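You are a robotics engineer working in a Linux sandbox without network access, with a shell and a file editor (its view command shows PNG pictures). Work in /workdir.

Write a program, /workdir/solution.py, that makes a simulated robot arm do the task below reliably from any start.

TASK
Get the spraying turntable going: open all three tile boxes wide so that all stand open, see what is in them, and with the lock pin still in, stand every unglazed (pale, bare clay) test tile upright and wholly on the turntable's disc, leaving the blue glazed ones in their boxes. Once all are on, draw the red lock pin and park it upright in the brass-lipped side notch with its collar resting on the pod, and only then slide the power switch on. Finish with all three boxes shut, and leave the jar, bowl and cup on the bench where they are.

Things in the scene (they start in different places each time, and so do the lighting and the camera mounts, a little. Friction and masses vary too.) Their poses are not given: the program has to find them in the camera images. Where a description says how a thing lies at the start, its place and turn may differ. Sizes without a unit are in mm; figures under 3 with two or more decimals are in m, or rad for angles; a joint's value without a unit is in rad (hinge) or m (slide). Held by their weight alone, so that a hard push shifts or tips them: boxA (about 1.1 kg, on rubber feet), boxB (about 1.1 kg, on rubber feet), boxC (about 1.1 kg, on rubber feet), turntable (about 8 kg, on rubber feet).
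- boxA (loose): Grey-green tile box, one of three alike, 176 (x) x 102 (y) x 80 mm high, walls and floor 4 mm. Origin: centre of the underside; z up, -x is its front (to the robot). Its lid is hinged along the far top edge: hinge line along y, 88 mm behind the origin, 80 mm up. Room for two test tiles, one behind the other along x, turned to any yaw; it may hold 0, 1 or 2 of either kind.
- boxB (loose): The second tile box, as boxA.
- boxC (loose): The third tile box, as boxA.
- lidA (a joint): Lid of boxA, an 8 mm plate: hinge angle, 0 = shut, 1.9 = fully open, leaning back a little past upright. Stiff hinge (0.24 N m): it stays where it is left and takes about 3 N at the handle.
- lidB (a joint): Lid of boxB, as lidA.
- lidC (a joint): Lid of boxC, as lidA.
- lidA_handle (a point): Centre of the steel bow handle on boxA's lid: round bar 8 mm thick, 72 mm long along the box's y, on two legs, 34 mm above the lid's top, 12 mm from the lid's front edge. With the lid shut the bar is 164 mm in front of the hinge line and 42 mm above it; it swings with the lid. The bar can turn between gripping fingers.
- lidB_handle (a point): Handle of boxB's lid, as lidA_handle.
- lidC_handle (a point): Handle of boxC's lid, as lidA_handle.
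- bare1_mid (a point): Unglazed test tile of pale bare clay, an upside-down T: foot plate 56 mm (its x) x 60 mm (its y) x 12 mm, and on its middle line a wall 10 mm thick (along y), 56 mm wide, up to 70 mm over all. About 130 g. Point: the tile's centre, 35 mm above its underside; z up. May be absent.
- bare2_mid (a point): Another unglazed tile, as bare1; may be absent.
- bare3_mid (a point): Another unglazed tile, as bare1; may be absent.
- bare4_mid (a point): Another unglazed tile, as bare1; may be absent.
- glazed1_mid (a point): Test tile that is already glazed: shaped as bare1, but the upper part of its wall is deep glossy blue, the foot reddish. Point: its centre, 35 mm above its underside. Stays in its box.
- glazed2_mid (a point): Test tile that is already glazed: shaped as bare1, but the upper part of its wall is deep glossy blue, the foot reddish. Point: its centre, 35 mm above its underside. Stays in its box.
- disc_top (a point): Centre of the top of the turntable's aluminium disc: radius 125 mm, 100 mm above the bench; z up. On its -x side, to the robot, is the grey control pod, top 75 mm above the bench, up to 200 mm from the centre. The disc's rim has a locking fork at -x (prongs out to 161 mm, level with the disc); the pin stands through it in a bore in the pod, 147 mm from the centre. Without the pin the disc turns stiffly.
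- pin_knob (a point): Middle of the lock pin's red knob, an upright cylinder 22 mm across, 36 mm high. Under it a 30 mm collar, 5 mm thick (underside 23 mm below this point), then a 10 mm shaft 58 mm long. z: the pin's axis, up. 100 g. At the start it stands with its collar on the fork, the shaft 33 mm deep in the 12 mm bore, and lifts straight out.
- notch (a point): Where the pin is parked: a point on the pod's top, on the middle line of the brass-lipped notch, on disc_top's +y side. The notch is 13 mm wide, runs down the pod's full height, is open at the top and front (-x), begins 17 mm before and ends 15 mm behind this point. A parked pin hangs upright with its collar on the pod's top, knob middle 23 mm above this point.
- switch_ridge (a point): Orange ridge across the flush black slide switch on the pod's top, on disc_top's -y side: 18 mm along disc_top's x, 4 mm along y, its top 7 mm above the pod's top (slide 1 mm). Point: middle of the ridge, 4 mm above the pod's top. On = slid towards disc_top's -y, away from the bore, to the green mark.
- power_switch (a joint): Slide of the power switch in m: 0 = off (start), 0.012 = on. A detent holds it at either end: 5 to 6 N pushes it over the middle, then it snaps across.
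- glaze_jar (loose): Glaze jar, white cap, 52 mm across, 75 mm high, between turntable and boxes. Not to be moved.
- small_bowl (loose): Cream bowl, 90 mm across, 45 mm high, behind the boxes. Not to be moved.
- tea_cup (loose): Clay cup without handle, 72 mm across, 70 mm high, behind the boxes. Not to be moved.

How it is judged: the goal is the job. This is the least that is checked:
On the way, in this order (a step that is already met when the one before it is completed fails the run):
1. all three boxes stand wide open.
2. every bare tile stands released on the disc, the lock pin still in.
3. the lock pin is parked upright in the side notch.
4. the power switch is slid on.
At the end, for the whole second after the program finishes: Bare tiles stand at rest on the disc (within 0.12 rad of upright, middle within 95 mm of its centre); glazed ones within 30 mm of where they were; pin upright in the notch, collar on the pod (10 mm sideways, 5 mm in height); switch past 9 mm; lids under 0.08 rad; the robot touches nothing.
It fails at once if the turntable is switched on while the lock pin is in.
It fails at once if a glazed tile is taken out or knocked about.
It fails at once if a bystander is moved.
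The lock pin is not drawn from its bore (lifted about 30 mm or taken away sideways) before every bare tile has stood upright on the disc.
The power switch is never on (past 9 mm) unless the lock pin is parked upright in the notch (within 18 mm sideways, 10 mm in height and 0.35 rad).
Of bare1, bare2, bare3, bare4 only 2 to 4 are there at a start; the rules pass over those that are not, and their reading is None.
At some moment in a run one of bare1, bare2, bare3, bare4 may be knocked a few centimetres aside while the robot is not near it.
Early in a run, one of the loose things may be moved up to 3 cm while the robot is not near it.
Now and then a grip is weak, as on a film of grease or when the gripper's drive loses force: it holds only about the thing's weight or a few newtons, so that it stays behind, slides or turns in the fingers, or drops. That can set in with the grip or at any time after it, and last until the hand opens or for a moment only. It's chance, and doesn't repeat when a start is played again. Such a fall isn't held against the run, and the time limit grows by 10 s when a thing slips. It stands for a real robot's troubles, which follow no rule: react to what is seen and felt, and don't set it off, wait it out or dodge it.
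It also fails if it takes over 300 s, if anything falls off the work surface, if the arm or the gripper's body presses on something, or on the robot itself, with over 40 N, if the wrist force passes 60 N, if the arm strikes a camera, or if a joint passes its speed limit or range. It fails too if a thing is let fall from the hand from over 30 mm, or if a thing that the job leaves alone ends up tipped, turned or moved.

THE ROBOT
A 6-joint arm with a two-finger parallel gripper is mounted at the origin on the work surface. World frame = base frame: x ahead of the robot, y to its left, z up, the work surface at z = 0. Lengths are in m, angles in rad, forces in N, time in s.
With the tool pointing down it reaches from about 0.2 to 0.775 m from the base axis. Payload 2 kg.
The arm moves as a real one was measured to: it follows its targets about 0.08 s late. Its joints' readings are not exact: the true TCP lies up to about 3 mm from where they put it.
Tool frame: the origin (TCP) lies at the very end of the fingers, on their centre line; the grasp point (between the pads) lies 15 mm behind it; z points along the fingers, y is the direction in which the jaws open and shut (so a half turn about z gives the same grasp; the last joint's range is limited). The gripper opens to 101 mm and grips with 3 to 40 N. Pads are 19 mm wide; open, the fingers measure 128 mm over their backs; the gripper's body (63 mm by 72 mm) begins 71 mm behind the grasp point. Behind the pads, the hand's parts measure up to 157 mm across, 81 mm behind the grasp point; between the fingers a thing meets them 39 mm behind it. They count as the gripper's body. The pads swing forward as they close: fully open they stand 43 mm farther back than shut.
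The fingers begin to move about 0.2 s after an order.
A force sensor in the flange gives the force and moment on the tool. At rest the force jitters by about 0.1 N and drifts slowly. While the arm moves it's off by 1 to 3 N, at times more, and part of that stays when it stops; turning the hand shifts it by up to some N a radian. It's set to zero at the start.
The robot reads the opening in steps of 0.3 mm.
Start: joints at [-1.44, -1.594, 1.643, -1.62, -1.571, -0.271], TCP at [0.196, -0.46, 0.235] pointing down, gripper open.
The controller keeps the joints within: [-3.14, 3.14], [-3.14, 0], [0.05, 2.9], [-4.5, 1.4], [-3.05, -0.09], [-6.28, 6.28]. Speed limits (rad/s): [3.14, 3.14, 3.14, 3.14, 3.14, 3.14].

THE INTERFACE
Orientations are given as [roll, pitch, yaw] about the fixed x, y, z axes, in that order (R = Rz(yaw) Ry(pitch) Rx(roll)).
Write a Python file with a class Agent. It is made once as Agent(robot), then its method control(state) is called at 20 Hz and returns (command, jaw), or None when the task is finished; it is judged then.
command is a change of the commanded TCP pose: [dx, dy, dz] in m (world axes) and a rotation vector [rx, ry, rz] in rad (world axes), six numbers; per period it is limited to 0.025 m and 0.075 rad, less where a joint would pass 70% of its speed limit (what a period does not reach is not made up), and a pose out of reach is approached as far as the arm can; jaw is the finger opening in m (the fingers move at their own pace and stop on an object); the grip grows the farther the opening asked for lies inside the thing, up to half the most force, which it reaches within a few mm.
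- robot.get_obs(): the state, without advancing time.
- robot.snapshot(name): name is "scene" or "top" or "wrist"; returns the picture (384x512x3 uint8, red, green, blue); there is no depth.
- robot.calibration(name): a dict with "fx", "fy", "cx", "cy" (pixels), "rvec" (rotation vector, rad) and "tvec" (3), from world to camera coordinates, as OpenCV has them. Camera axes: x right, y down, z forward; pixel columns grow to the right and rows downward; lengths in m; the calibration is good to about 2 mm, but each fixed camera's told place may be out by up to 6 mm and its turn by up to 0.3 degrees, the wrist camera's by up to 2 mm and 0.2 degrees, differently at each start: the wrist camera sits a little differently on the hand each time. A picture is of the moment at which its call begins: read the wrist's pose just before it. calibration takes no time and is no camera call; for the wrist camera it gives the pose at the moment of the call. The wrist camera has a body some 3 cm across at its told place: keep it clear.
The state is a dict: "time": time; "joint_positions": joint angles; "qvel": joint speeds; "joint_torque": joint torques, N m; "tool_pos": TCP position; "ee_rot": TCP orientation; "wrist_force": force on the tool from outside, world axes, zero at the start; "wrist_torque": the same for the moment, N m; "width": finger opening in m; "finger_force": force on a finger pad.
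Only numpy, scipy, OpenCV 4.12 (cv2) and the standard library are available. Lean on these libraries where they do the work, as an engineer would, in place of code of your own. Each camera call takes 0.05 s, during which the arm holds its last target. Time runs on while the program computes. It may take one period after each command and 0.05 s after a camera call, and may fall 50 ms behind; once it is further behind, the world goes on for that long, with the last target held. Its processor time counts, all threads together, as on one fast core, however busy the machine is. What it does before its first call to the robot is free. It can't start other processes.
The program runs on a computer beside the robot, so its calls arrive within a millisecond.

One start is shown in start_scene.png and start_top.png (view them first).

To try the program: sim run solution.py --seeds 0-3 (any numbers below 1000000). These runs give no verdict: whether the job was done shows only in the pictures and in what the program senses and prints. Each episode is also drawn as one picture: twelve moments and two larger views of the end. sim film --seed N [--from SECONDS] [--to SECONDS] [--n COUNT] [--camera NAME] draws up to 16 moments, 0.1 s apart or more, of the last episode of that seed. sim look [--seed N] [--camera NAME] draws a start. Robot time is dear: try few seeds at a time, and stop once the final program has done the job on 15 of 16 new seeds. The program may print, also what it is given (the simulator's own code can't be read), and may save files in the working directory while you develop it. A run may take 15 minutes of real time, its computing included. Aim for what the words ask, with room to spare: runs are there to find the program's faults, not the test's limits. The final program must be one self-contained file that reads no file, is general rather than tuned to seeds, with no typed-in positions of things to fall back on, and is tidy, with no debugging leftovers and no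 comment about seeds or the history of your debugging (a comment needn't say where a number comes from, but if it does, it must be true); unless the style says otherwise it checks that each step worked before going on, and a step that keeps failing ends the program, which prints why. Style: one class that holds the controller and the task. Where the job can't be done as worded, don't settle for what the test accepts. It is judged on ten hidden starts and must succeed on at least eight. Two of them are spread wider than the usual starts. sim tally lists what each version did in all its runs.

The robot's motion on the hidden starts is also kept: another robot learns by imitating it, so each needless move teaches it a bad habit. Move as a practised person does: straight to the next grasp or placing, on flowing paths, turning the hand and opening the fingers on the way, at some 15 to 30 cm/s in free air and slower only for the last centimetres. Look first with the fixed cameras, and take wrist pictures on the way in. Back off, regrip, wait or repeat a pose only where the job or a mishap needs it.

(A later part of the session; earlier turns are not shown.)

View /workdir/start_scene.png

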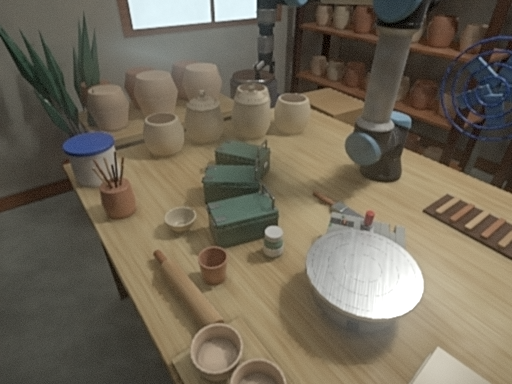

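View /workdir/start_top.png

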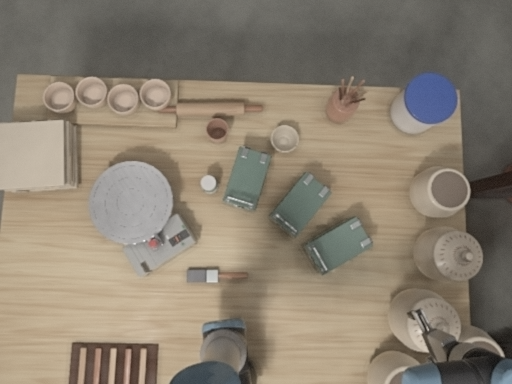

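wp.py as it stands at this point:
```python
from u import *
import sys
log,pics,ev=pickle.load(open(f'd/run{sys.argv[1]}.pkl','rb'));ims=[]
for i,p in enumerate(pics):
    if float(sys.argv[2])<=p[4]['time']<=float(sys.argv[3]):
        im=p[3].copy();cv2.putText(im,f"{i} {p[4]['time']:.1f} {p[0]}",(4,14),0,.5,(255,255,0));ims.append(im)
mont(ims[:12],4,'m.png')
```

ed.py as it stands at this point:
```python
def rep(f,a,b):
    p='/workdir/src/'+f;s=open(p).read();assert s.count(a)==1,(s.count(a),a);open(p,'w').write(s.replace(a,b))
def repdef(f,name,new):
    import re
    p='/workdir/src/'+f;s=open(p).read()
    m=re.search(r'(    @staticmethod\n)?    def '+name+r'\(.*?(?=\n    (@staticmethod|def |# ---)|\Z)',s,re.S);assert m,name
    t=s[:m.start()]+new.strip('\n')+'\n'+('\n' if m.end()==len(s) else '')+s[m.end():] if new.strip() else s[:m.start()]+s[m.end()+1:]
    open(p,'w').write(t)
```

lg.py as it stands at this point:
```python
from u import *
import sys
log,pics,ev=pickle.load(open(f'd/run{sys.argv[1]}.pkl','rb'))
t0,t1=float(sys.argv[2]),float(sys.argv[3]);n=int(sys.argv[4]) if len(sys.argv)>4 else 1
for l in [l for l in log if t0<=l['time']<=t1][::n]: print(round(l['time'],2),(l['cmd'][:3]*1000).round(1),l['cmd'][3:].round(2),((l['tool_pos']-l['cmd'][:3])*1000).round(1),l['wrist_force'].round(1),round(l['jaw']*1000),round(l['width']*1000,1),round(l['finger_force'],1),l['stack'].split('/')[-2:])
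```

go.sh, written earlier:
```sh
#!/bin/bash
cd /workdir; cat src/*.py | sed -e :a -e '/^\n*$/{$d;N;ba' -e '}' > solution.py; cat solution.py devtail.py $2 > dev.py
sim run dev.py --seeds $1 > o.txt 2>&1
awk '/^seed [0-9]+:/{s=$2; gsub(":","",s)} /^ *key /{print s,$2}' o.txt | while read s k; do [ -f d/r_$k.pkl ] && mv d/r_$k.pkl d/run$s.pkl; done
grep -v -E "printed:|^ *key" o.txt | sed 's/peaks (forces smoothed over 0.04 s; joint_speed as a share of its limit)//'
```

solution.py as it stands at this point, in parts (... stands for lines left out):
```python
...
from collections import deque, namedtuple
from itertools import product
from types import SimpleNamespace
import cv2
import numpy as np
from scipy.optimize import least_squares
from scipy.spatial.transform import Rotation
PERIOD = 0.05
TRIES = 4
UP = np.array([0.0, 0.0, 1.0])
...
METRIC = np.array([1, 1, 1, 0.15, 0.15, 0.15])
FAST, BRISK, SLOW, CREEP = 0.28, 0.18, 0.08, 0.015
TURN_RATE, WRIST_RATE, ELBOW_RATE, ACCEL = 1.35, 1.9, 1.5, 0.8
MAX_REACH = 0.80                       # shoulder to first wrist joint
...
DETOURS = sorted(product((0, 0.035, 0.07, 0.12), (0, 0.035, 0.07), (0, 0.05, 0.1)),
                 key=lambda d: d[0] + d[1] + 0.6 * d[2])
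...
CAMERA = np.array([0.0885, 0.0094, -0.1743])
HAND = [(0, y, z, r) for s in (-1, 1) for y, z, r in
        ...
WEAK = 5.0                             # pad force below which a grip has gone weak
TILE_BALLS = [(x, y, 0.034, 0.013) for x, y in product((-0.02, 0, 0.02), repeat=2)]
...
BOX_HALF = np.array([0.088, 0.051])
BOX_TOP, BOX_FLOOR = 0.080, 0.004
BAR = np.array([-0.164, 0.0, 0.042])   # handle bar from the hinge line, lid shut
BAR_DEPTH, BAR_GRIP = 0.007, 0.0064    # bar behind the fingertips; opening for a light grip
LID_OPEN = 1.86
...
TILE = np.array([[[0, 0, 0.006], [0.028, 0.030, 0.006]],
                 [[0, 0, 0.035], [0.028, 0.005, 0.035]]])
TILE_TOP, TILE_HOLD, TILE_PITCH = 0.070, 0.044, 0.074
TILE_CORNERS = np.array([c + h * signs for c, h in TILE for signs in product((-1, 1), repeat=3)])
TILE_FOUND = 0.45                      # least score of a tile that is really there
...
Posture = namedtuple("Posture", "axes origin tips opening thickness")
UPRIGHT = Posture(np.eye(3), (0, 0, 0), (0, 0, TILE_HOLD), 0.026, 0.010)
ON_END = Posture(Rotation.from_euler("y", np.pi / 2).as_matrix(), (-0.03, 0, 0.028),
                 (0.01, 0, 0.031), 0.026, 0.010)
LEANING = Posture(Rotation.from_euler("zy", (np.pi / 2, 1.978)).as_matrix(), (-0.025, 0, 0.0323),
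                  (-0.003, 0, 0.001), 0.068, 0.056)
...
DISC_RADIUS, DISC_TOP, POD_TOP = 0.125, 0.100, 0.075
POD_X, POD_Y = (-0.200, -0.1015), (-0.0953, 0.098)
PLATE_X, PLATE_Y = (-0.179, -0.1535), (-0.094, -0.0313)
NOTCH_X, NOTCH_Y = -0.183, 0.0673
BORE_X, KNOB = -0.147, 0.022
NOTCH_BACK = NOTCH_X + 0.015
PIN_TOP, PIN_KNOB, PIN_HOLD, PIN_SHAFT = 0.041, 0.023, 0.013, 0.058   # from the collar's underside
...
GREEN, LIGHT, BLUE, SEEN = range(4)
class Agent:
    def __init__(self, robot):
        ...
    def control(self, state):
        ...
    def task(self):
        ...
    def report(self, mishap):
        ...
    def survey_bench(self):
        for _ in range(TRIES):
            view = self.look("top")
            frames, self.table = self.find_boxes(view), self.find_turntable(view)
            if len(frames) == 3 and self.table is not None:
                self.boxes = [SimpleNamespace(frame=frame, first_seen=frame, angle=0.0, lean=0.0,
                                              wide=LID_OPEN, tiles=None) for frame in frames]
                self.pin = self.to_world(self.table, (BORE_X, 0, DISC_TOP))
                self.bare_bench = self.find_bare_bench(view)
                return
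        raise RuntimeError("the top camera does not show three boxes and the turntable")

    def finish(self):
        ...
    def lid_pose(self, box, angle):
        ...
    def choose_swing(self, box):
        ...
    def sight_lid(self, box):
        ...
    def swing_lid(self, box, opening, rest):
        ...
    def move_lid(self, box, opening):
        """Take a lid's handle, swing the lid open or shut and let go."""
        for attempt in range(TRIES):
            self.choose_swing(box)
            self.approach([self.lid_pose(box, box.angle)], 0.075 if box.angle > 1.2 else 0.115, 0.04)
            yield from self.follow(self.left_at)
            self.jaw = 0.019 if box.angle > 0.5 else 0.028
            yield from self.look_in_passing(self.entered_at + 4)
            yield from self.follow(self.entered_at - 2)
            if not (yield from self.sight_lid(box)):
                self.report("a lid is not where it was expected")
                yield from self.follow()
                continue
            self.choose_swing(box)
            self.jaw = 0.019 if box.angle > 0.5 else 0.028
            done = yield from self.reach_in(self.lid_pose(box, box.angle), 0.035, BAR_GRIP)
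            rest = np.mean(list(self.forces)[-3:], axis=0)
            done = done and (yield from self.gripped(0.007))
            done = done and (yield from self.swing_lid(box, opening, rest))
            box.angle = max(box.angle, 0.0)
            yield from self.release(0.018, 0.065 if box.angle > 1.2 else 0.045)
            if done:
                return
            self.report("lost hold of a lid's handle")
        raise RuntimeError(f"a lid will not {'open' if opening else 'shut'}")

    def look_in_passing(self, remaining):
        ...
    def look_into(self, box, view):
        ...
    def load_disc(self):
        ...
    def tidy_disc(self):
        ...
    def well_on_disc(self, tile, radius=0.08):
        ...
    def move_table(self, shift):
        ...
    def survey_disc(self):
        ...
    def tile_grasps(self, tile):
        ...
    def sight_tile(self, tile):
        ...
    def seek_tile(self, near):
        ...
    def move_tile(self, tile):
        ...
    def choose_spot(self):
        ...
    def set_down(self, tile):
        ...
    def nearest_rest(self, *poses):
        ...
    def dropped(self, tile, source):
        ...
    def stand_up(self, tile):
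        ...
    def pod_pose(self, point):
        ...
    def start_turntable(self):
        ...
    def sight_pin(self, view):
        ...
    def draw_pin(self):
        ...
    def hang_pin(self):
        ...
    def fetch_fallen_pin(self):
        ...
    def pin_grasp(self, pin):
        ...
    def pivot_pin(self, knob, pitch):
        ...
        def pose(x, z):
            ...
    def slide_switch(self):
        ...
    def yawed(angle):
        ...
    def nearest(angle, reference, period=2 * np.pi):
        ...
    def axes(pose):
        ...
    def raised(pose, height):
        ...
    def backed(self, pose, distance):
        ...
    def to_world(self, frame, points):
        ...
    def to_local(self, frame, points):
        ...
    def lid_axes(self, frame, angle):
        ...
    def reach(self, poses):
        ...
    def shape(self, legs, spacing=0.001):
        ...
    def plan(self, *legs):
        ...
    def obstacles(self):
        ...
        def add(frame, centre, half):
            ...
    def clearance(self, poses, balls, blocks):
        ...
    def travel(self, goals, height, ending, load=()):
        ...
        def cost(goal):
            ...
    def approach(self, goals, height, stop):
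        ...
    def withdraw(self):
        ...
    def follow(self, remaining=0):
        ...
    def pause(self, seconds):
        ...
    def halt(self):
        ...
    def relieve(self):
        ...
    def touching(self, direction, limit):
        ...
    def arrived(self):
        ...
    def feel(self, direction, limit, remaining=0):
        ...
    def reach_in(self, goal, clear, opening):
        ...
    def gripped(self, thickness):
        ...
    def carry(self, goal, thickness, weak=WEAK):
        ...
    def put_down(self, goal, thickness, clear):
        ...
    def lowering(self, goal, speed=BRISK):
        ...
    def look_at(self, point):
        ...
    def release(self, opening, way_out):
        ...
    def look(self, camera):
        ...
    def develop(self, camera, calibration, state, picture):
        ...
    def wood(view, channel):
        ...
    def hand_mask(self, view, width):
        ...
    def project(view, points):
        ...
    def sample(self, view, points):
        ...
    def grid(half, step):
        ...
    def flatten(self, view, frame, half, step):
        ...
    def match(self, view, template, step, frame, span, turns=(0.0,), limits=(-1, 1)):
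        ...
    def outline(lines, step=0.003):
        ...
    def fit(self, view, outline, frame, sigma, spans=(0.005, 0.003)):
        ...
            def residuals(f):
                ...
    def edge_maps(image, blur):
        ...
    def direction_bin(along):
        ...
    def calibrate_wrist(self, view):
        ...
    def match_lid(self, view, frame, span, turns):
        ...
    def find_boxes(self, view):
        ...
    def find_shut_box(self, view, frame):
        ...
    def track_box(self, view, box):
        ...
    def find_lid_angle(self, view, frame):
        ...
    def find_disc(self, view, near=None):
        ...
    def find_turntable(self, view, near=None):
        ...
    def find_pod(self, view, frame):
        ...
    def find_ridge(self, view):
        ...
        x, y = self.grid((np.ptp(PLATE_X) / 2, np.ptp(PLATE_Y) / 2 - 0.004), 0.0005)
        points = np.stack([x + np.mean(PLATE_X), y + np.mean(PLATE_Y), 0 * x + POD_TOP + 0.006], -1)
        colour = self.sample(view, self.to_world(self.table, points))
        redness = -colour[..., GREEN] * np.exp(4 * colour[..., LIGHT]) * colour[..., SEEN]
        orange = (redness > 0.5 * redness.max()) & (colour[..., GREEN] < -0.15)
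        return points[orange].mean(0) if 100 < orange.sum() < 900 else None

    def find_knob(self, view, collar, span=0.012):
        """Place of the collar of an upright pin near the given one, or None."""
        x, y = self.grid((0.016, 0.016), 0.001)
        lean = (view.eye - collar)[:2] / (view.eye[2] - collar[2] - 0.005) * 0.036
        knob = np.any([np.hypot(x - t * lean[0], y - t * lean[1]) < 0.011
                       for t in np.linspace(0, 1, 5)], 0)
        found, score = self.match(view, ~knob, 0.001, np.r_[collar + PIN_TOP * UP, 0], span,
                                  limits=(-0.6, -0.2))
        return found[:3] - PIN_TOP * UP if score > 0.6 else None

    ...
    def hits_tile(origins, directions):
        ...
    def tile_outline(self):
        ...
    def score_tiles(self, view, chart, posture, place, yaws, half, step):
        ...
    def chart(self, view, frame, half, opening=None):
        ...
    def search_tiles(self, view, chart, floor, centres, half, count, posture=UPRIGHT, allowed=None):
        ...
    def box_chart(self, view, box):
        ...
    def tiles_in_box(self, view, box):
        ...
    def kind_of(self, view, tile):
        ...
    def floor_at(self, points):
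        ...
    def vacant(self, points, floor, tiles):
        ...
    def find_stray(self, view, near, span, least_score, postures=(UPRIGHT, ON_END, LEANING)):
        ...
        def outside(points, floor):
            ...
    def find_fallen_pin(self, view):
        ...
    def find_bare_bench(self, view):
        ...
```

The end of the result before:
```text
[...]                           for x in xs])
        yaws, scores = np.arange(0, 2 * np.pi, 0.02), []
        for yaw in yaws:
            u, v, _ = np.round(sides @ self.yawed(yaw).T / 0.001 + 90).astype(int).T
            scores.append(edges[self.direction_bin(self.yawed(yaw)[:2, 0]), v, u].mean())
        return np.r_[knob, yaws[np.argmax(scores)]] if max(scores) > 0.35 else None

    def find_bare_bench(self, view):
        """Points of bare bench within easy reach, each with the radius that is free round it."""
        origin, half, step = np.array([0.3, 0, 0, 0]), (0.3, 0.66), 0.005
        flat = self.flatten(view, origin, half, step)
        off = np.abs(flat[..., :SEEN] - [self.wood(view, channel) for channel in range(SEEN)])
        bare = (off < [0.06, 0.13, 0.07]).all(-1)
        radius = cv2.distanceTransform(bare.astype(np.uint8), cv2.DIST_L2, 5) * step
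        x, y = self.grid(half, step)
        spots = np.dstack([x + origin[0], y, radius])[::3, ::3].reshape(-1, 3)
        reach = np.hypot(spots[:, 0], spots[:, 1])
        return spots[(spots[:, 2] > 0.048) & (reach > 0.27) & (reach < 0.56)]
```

```bash
cd /workdir && sed -n 254,278p src/f_vision.py; python wp.py 3 48 62; sim tally | tail -30
```

View /workdir/m.png

```text
    def find_disc(self, view, near=None):
        """Centre of the disc in a fixed camera's picture (grey on wood), or None."""
        radius = np.hypot(*self.grid((0.148, 0.148), 0.004))
        origin, span = (np.array([0.4, 0, 0, 0]), (0.36, 0.64)) if near is None else (near, 0.06)
        wood = self.wood(view, GREEN)
        frame, score = self.match(view, radius < DISC_RADIUS, 0.004, np.r_[origin[:2], DISC_TOP, 0],
                                  span, limits=(wood, wood + 0.08))
        rim = [(np.cos(a), np.sin(a), 0) for a in np.linspace(0, 2 * np.pi, 49)]
        lines = [(DISC_RADIUS * np.array(a), DISC_RADIUS * np.array(b), a, GREEN)
                 for a, b in zip(rim, rim[1:])]
        frame, agreement = self.fit(view, self.outline(lines, 1), frame, (0.02, 0.02, 1e-4, 1e-3),
                                    (0.012, 0.008))
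        return frame[:2] if score > 0.4 and agreement > 0.3 else None

    def find_turntable(self, view, near=None):
        """Turntable frame from the disc and the red knob beside it in the top picture, or None."""
        centre = self.find_disc(view, near)
        if centre is None:
            return None
        yaws = np.arctan2(centre[1], centre[0]) + np.arange(-1.5, 1.5, 0.01)
        ring = np.stack([centre[0] + BORE_X * np.cos(yaws), centre[1] + BORE_X * np.sin(yaws),
                         0 * yaws + DISC_TOP + 0.035], -1)
        red = cv2.blur(-self.sample(view, ring[None])[..., GREEN], (11, 1))[0]
        return np.r_[centre, 0, yaws[red.argmax()]] if red.max() > 0.3 else None

versions 1-1: 1 runs
version 2, probe0.py: 12 runs, on seeds 0-11; peak wrist force 0 N, highest fall 0 mm, largest shift of a thing to be left alone 0 mm
version 3, probe0.py: 12 runs, on seeds 0-11; peak wrist force 0 N, highest fall 0 mm, largest shift of a thing to be left alone 0 mm
version 4, probe1.py: 1 runs, on seeds 2; peak wrist force 2 N, highest fall 0 mm, largest shift of a thing to be left alone 0 mm
version 5, probe2.py: 2 runs, on seeds 2,7; peak wrist force 30 N, highest fall 0 mm, largest shift of a thing to be left alone 1 mm
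version 6, dev.py: 1 runs, on seeds 2; peak wrist force 49 N, highest fall 0 mm, largest shift of a thing to be left alone 0 mm
version 7, dev.py: 1 runs, on seeds 2; peak wrist force 14 N, highest fall 0 mm, largest shift of a thing to be left alone 0 mm
version 8, dev.py: 8 runs, on seeds 0-7; peak wrist force 29 N, highest fall 0 mm, largest shift of a thing to be left alone 1 mm
version 9, dev.py: 2 runs, on seeds 6-7; peak wrist force 16 N, highest fall 211 mm, largest shift of a thing to be left alone 5 mm
version 10, dev.py: 1 runs, on seeds 1; peak wrist force 25 N, highest fall 0 mm, largest shift of a thing to be left alone 0 mm
version 11, dev.py: 2 runs, on seeds 3,7; peak wrist force 62 N, highest fall 350 mm, largest shift of a thing to be left alone 1 mm
version 12, dev.py: 3 runs, on seeds 0,3,5; peak wrist force 26 N, highest fall 226 mm, largest shift of a thing to be left alone 1 mm
version 13, dev.py: 1 runs, on seeds 3; peak wrist force 38 N, highest fall 50 mm, largest shift of a thing to be left alone 4 mm
The program as it stands hasn't run.
```

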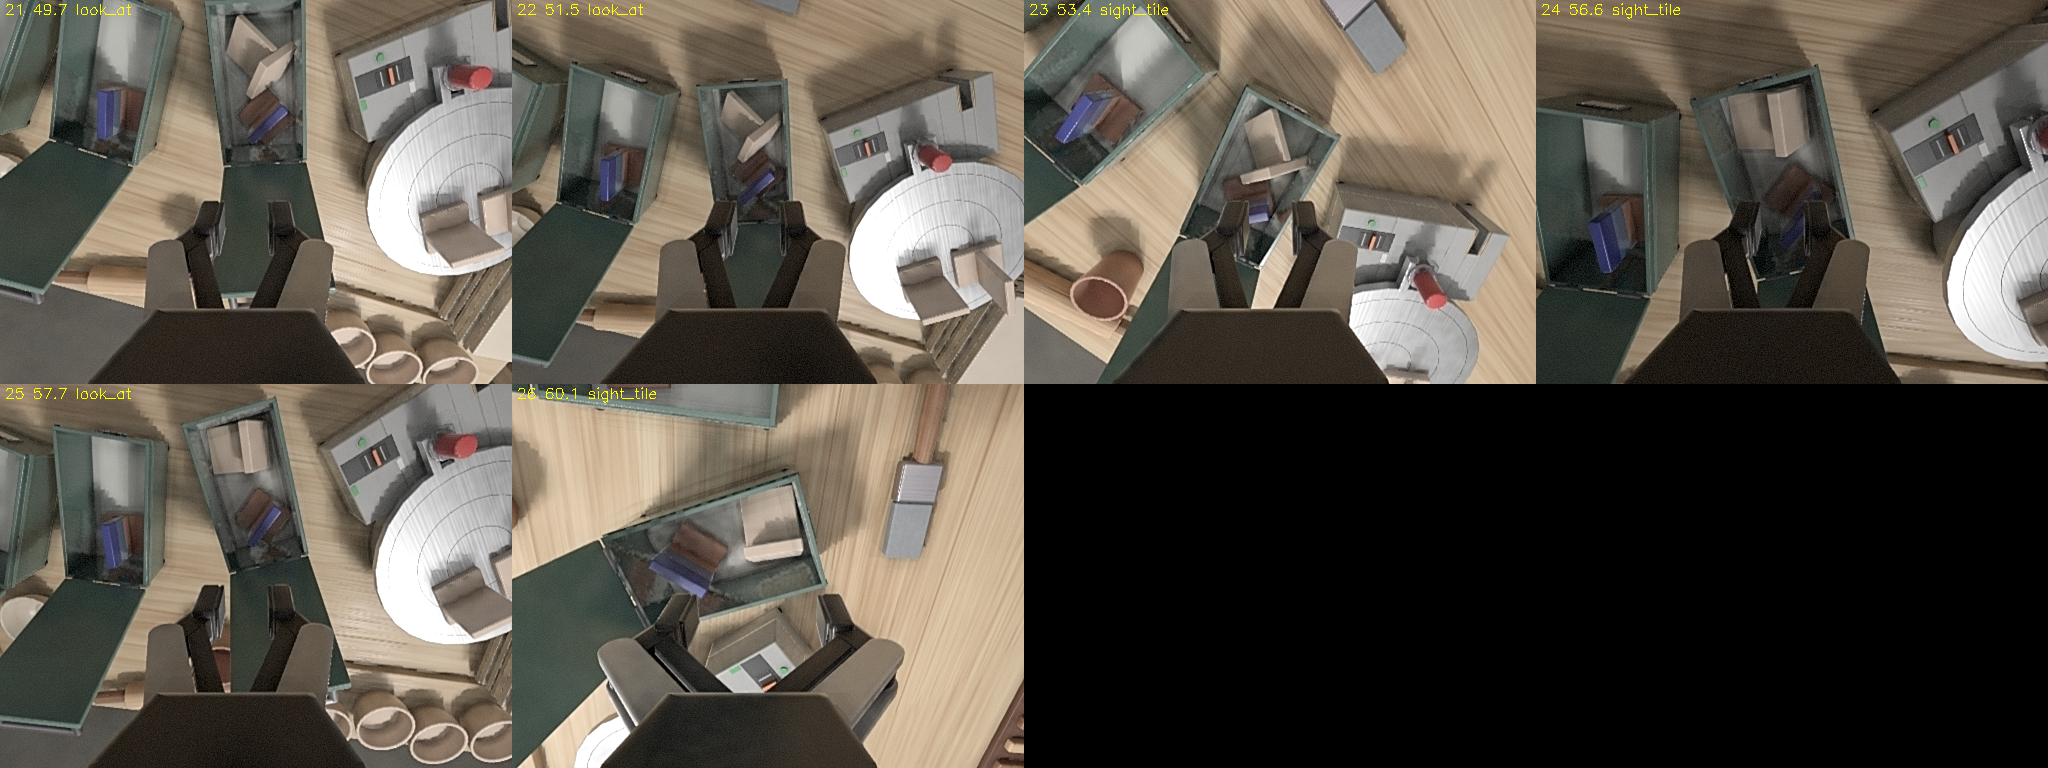

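```bash
cd /workdir && python - <<'E'
from ed import *
rep('b_task.py','for attempt in range(TRIES):','for _ in range(TRIES):')
rep('f_vision.py','''    def find_turntable(self, view, near=None):''','''    def find_turntable(self, view):''')
rep('f_vision.py','''        centre = self.find_disc(view, near)
        if centre is None:''','''        centre = self.find_disc(view)
        if centre is None:''')
rep('f_vision.py','''def find_knob(self, view, collar, span=0.012):''','''def find_knob(self, view, collar):''')
rep('f_vision.py','''np.r_[collar + PIN_TOP * UP, 0], span,
                                  limits''','''np.r_[collar + PIN_TOP * UP, 0], 0.012,
                                  limits''')
E
cat > t2.py <<'E'

K={0: 114395, 1: 475287, 2: 731323, 3: 129788, 4: 698539, 5: 555995, 6: 783724, 7: 391902, 8: 565677, 9: 385674, 10: 632864, 11: 776140}
_B=Agent
class Agent(_B):
    t0=None; act=None; cnt=None
    def control(s,st):
        r=super().control(st)
        if r is None: return r
        if s.cnt is None: s.cnt={}
        k=s.stack()
        nm=[n for n in ('set_down','hang_pin','swing_lid') if n in k]
        hold=bool(nm) and s.jaw<.015 and 'release' not in k
        if hold and s.t0 is None:
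            n=s.cnt.get(nm[0],0); s.cnt[nm[0]]=n+1
            s.t0=st['time']; s.act={K[a]:b for a,b in PLAN.items()}[s.key].get((nm[0],n))
            if s.act: print('inject',nm[0],n,round(st['time'],1),s.act)
        if not hold: s.t0=None
        if hold and s.act and s.t0+s.act[0]<st['time']<s.t0+s.act[0]+s.act[2]: return r[0],s.act[1]
        return r
PLAN={8:{('hang_pin',0):(.05,.0215,9),('hang_pin',1):(.9,.0215,9),('swing_lid',3):(.8,.011,.3),('swing_lid',5):(1.5,.011,.3)},
      9:{('hang_pin',0):(.45,.0215,9),('swing_lid',3):(0,.011,.3),('swing_lid',5):(1.2,.011,.3)}}
E
./go.sh 8,9 t2.py; python -m pyflakes solution.py 2>/dev/null; awk 'length>110' solution.py | wc -l
```

```text
seed 8: stopped at 36.33 s: the force at the wrist passed 60 N (36.33 s)
  : {'wrist_N': 61.82, 'joint_speed': 0.55}
    27.1 s: a tile is no longer well on the disc
    27.9 s: a tile is not where it was expected
    30.6 s: a tile is not where it was expected
seed 9: ran (57.55 s)
  : {'wrist_N': 20.2, 'joint_speed': 0.59}
    inject hang_pin 0 30.5 (0.45, 0.0215, 9)
    inject swing_lid 3 38.3 (0, 0.011, 0.3)
    38.9 s: lost hold of a lid's handle
    inject swing_lid 5 45.4 (1.2, 0.011, 0.3)
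    47.1 s: lost hold of a lid's handle
seed 8 drawn, picture: /workdir/pics/film_49_8.png
seed 9 drawn, picture: /workdir/pics/film_49_9.png
2 run
5
```

```bash
cd /workdir && python wp.py 8 14 37; python lg.py 8 14 37 6 | cut -c1-220
```

View /workdir/m.png

View /workdir/pics/film_49_8.png

```text
14.0 [742.4 -65.4 240. ] [-1.83  0.04  0.  ] [-23.7   6.4   5. ] [-3.9  4.1  2.1] 6 7.1 9.6 ['move_lid', 'swing_lid']
14.3 [776.  -74.2 226.3] [-1.83  0.05  0.  ] [-9.5  2.6  4.5] [-1.8  4.2  1.5] 6 7.1 9.7 ['move_lid', 'swing_lid']
14.6 [776.8 -74.5 225.9] [-1.83  0.05  0.  ] [-0.2  0.2 -0.2] [-3.1  4.  -0.3] 18 7.1 9.6 ['move_lid', 'release']
14.9 [772.9 -73.4 260.2] [-1.84  0.05  0.  ] [  3.1  -0.8 -21.8] [-2.3  2.5 -2.2] 18 17.9 0.0 ['load_disc', 'follow']
15.2 [721.2 -59.8 278.9] [-1.97  0.04  0.  ] [29.3 -7.9  2. ] [-0.2  3.5  0.2] 18 17.9 0.0 ['look_into', 'tiles_in_box']
15.55 [665.7 -45.3 257.6] [-2.02  0.02  0.  ] [15.6 -3.9 11.1] [-2.   5.3  1.2] 26 17.9 0.0 ['move_tile', 'follow']
15.85 [655.1 -43.  219.6] [-1.64  0.01  0.  ] [ 3.7 -0.7 16.4] [-0.4  0.6  0.1] 26 26.1 0.0 ['move_tile', 'follow']
16.2 [650.  -42.1 158.3] [-1.4 -0.   0. ] [ 1.3 -0.2 25.1] [-0.4  1.4 -0.3] 26 26.1 0.0 ['reach_in', 'feel']
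16.5 [652.  -44.3 104.8] [-1.36 -0.    0.  ] [-1.1  1.2 22.1] [-0.9  1.6 -0.4] 26 26.1 0.0 ['reach_in', 'feel']
16.8 [652.4 -44.7  64.2] [-1.36  0.    0.  ] [-0.  -0.  15.7] [-0.7  1.2  1.1] 26 26.1 0.0 ['reach_in', 'feel']
17.1 [652.4 -44.7  48. ] [-1.36  0.    0.  ] [-0.2  0.   1.7] [-0.5  1.7  0.3] 0 26.1 0.0 ['move_tile', 'survey_disc']
17.5 [652.4 -44.7  57. ] [-1.36  0.    0.  ] [-0.2  0.  -8.4] [-0.8  0.4 -1.8] 0 9.4 17.7 ['set_down', 'carry']
17.8 [652.4 -44.7 108.7] [-1.36  0.    0.  ] [ -0.1   0.  -22.8] [ 0.3  1.4 -2.3] 0 9.4 17.7 ['set_down', 'carry']
18.1 [646.2 -26.  162.5] [-1.34  0.    0.  ] [  4.9 -14.8 -21.4] [-0.2 -0.1 -0.4] 0 9.4 17.7 ['set_down', 'carry']
18.4 [621.3  49.5 174.7] [-1.29  0.    0.  ] [ 11.2 -33.2  -2.4] [ 0.8  0.4 -0.5] 0 9.4 17.7 ['set_down', 'carry']
18.7 [594.9 129.1 180.4] [-1.24  0.    0.  ] [ 11.  -33.1  -2.5] [ 0.4  0.1 -1.1] 0 9.4 17.7 ['set_down', 'carry']
19.0 [568.6 208.6 186. ] [-1.18  0.    0.  ] [ 11.  -33.2  -2.5] [-0.4  0.  -0. ] 0 9.4 17.7 ['set_down', 'carry']
19.3 [542.3 288.2 191.7] [-1.13  0.    0.  ] [ 11.  -33.2  -2.5] [ 0.7 -0.3 -0.9] 0 9.4 17.7 ['set_down', 'carry']
19.6 [516.7 365.5 197.2] [-1.08  0.    0.  ] [ 10.3 -31.   -2.3] [-0.2  2.  -1.4] 0 9.4 17.7 ['set_down', 'carry']
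19.9 [508.2 391.3 168.9] [-1.06  0.    0.  ] [ 1.1 -2.7 20. ] [-0.1  1.2  1.9] 0 9.4 17.7 ['set_down', 'carry']
20.2 [508.2 391.3 143.4] [-1.06  0.    0.  ] [-0.1 -0.   7.4] [ 0.4 -0.3 -0.9] 0 9.4 17.7 ['set_down', 'carry']
20.5 [508.4 391.4 139.7] [-1.06  0.    0.  ] [0. 0. 0.] [-0.5 -0.  11.6] 0 9.4 19.0 ['carry', 'relieve']
20.8 [508.4 391.4 140.7] [-1.06  0.    0.  ] [ 0.   0.  -0.9] [0.2 0.2 0.1] 22 14.5 0.0 ['move_tile', 'follow']
21.1 [510.4 378.9 182.5] [-1.05  0.    0.  ] [ -1.8  10.6 -22.5] [-0.5  1.5 -1.3] 26 21.9 0.0 ['move_tile', 'follow']
21.4 [521.8 305.  195.4] [-1.  0.  0.] [-5.1 34.7 -0.4] [0.5 0.7 0.5] 26 25.8 0.0 ['move_tile', 'follow']
21.7 [534.7 222.  196.1] [-0.95  0.    0.  ] [-5.2 34.6 -0.2] [-0.3  0.3 -0.2] 26 26.1 0.0 ['move_tile', 'follow']
22.0 [547.6 139.  196.7] [-0.89  0.    0.  ] [-5.2 34.6 -0.2] [1.6 0.7 0.2] 26 26.1 0.0 ['move_tile', 'follow']
22.3 [560.5  56.  197.4] [-0.83  0.    0.  ] [-5.2 34.7 -0.3] [ 1.2 -0.4  0.2] 26 26.1 0.0 ['move_tile', 'follow']
22.65 [571.1 -12.  180.5] [-0.79  0.    0.  ] [-2.5 16.2 12.8] [1.7 0.7 0.6] 26 26.1 0.0 ['search_tiles', 'search_tiles']
22.95 [572.7 -22.6 127. ] [-0.78  0.    0.  ] [ 0.1 -0.  22.4] [ 2.1 -1.1  0.3] 26 26.1 0.0 ['reach_in', 'feel']
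23.25 [572.2 -19.4  80. ] [-0.78  0.    0.  ] [ 0.  -0.4 17.2] [1.5 0.5 0.2] 26 26.1 0.0 ['reach_in', 'feel']
23.55 [572.2 -19.4  49.2] [-0.78  0.    0.  ] [-0.1  0.   9.9] [ 2.3 -1.1  0.4] 26 26.1 0.0 ['reach_in', 'feel']
23.9 [572.2 -19.4  48. ] [-0.78  0.    0.  ] [-0.  0. -0.] [ 1.6 -0.2  0.3] 0 14.8 0.0 ['search_tiles', 'search_tiles']
24.2 [572.2 -19.4  57. ] [-0.78  0.    0.  ] [-0.2  0.  -8.3] [ 0.9 -0.5 -1.9] 0 9.4 17.2 ['set_down', 'carry']
24.5 [572.2 -19.4 108.7] [-0.78  0.    0.  ] [ -0.1   0.  -22.8] [ 1.4  0.2 -1.8] 0 9.4 17.2 ['set_down', 'carry']
24.8 [565.9  -0.8 162.7] [-0.8  0.   0. ] [  5.  -14.7 -21.5] [ 1.3 -2.2 -0.8] 0 9.4 17.2 ['set_down', 'carry']
25.1 [540.1  74.3 175.8] [-0.85  0.    0.  ] [ 11.5 -33.   -2.8] [ 3.  -0.9 -1.6] 0 9.4 17.2 ['set_down', 'carry']
25.4 [512.9 153.5 182.3] [-0.91  0.    0.  ] [ 11.4 -33.   -2.8] [ 2.5 -0.5 -1.6] 0 9.4 17.2 ['set_down', 'carry']
25.7 [485.7 232.7 188.9] [-0.97  0.    0.  ] [ 11.4 -33.   -2.8] [ 2.  -0.4 -0.4] 0 9.4 17.2 ['set_down', 'carry']
26.0 [458.5 311.9 195.4] [-1.03  0.    0.  ] [ 11.4 -33.   -2.8] [ 1.5 -0.1 -0.7] 0 9.4 17.2 ['set_down', 'carry']
26.3 [443.7 354.9 182.3] [-1.06  0.    0.  ] [ 3.4 -9.5 13.1] [ 0.7  0.1 -0.2] 0 9.4 17.2 ['set_down', 'carry']
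26.6 [443.6 355.1 147.1] [-1.06  0.    0.  ] [-0.2 -0.1 10.2] [ 0.7 -0.2 -3. ] 0 9.4 17.2 ['set_down', 'carry']
26.9 [443.6 355.1 142.2] [-1.06  0.    0.  ] [ 0.4  0.2 -0.3] [-0.4  0.4 13.7] 22 9.4 19.6 ['set_down', 'release']
27.2 [443.6 355.1 146.2] [-1.06  0.    0.  ] [-0.  -0.  -3.9] [0.4 0.1 0.1] 22 20.7 0.0 ['move_tile', 'follow']
27.5 [455.9 362.  197.2] [-1.06  0.    0.  ] [ -9.5  -5.2 -25.2] [-0.2  0.4 -0.5] 26 21.9 0.0 ['move_tile', 'follow']
27.8 [499.6 386.5 237.1] [-1.06  0.    0.  ] [-15.9  -8.9 -10.8] [ 1.5  1.2 -0.3] 26 26.1 0.0 ['move_tile', 'follow']
28.15 [500.4 409.9 256.8] [-1.06  0.    0.  ] [  7.7 -12.5 -13.6] [ 0.7 -0.7 -1. ] 26 26.1 0.0 ['look_at', 'follow']
28.45 [488.7 426.2 275. ] [-1.06  0.    0.  ] [ 1.7 -2.  -2.3] [0.4 0.5 0.2] 26 26.1 0.0 ['look_at', 'follow']
28.8 [488.7 426.2 275. ] [-1.06  0.    0.  ] [-0.  0. -0.] [ 0.6  0.  -0.4] 26 26.1 0.0 ['search_tiles', 'search_tiles']
29.1 [488.7 426.2 275. ] [-1.06  0.    0.  ] [-0.  0. -0.] [ 0.5  0.1 -0.4] 26 26.1 0.0 ['search_tiles', 'search_tiles']
29.4 [488.7 426.2 275. ] [-1.06  0.    0.  ] [-0.  0. -0.] [ 0.6 -0.1 -0.4] 26 26.1 0.0 ['search_tiles', 'search_tiles']
29.7 [491.6 429.3 271.4] [-1.01  0.    0.  ] [-2.6 -2.8  3.3] [ 0.6 -0.2  0.5] 26 26.1 0.0 ['move_tile', 'follow']
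30.0 [512.7 451.9 245.2] [-0.67  0.    0.  ] [-10.2 -11.   13. ] [ 0.5 -1.5  0.7] 26 26.1 0.0 ['move_tile', 'follow']
30.3 [537.8 478.7 214.3] [-0.27  0.    0.  ] [-10.4 -11.2  12.9] [ 1.  -0.9  1.2] 26 26.1 0.0 ['move_tile', 'follow']
30.65 [555.  497.9 164. ] [0.01 0.   0.  ] [-4.3 -5.4 21.2] [ 6.2 -0.   0.1] 26 26.1 0.0 ['look_at', 'follow']
30.95 [553.8 508.7 166.4] [-0.1  0.   0. ] [  2.3  -4.  -10.5] [ 5.1  0.6 -0.6] 26 26.1 0.0 ['look_at', 'follow']
31.25 [540.4 517.6 221.8] [-0.48  0.    0.  ] [  6.   -3.9 -24.9] [ 4.2 -1.1 -0.6] 26 26.1 0.0 ['look_at', 'follow']
31.55 [529.  525.1 268.9] [-0.8  0.   0. ] [  3.8  -2.3 -14.8] [ 4.1 -1.2  0.2] 26 26.1 0.0 ['look_at', 'follow']
31.9 [527.5 526.1 275. ] [-0.84  0.    0.  ] [0. 0. 0.] [ 1.4 -0.8 -0.8] 26 26.1 0.0 ['search_tiles', 'search_tiles']
32.2 [527.5 526.1 275. ] [-0.84  0.    0.  ] [-0.  0. -0.] [ 1.5 -0.9 -0.6] 26 26.1 0.0 ['search_tiles', 'search_tiles']
32.5 [527.5 526.1 275. ] [-0.84  0.    0.  ] [-0.  0. -0.] [ 1.6 -0.9 -0.7] 26 26.1 0.0 ['search_tiles', 'search_tiles']
32.8 [527.9 525.8 273.1] [-0.9  0.   0. ] [-0.3  0.2  1.7] [ 2.1 -1.2 -0.4] 68 26.1 0.0 ['move_tile', 'follow']
33.1 [530.5 524.1 261. ] [-1.27  0.    0.  ] [-1.2  0.8  5.5] [0.5 0.6 0.7] 68 50.0 0.0 ['move_tile', 'follow']
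33.4 [533.4 522.4 247.8] [-1.68  0.    0.  ] [-1.2  0.8  5.5] [-1.   2.3  0.2] 68 67.9 0.0 ['move_tile', 'follow']
33.7 [536.2 520.6 234.7] [-2.08  0.    0.  ] [-1.2  0.8  5.5] [-2.   2.7  0.5] 68 67.9 0.0 ['move_tile', 'follow']
34.0 [539.1 518.8 221.5] [-2.49  0.    0.  ] [-1.2  0.8  5.5] [-1.7  4.2  1.1] 68 67.9 0.0 ['move_tile', 'follow']
34.3 [541.9 517.  208.4] [-2.89  0.    0.  ] [-1.2  0.8  5.5] [-0.6  6.8  0.3] 68 67.9 0.0 ['move_tile', 'follow']
34.6 [544.8 515.3 195.3] [-3.3  0.   0. ] [-1.2  0.8  5.5] [0.9 7.7 0. ] 68 67.9 0.0 ['move_tile', 'follow']
34.9 [547.6 513.5 182.1] [-3.7  0.   0. ] [-1.2  0.7  5.5] [ 1.   8.7 -0.5] 68 67.9 0.0 ['move_tile', 'follow']
35.2 [550.4 511.7 169. ] [-4.11  0.    0.  ] [-1.2  0.8  5.5] [ 3.   8.8 -0.1] 68 67.9 0.0 ['move_tile', 'follow']
35.5 [553.3 509.9 151.3] [-4.51  0.    0.  ] [-1.2  0.8  9.9] [5.9 7.8 0.2] 68 67.9 0.0 ['move_tile', 'follow']
35.85 [554.  509.9  98.6] [-4.7  0.   0. ] [ 0.3 -0.4 22.7] [6.8 6.1 0.1] 68 67.9 0.0 ['reach_in', 'feel']
36.15 [553.2 511.2  46.7] [-4.71  0.    0.  ] [ 0.3 -0.4 20.5] [ 6.   5.3 -0.6] 68 67.9 0.0 ['reach_in', 'feel']
```

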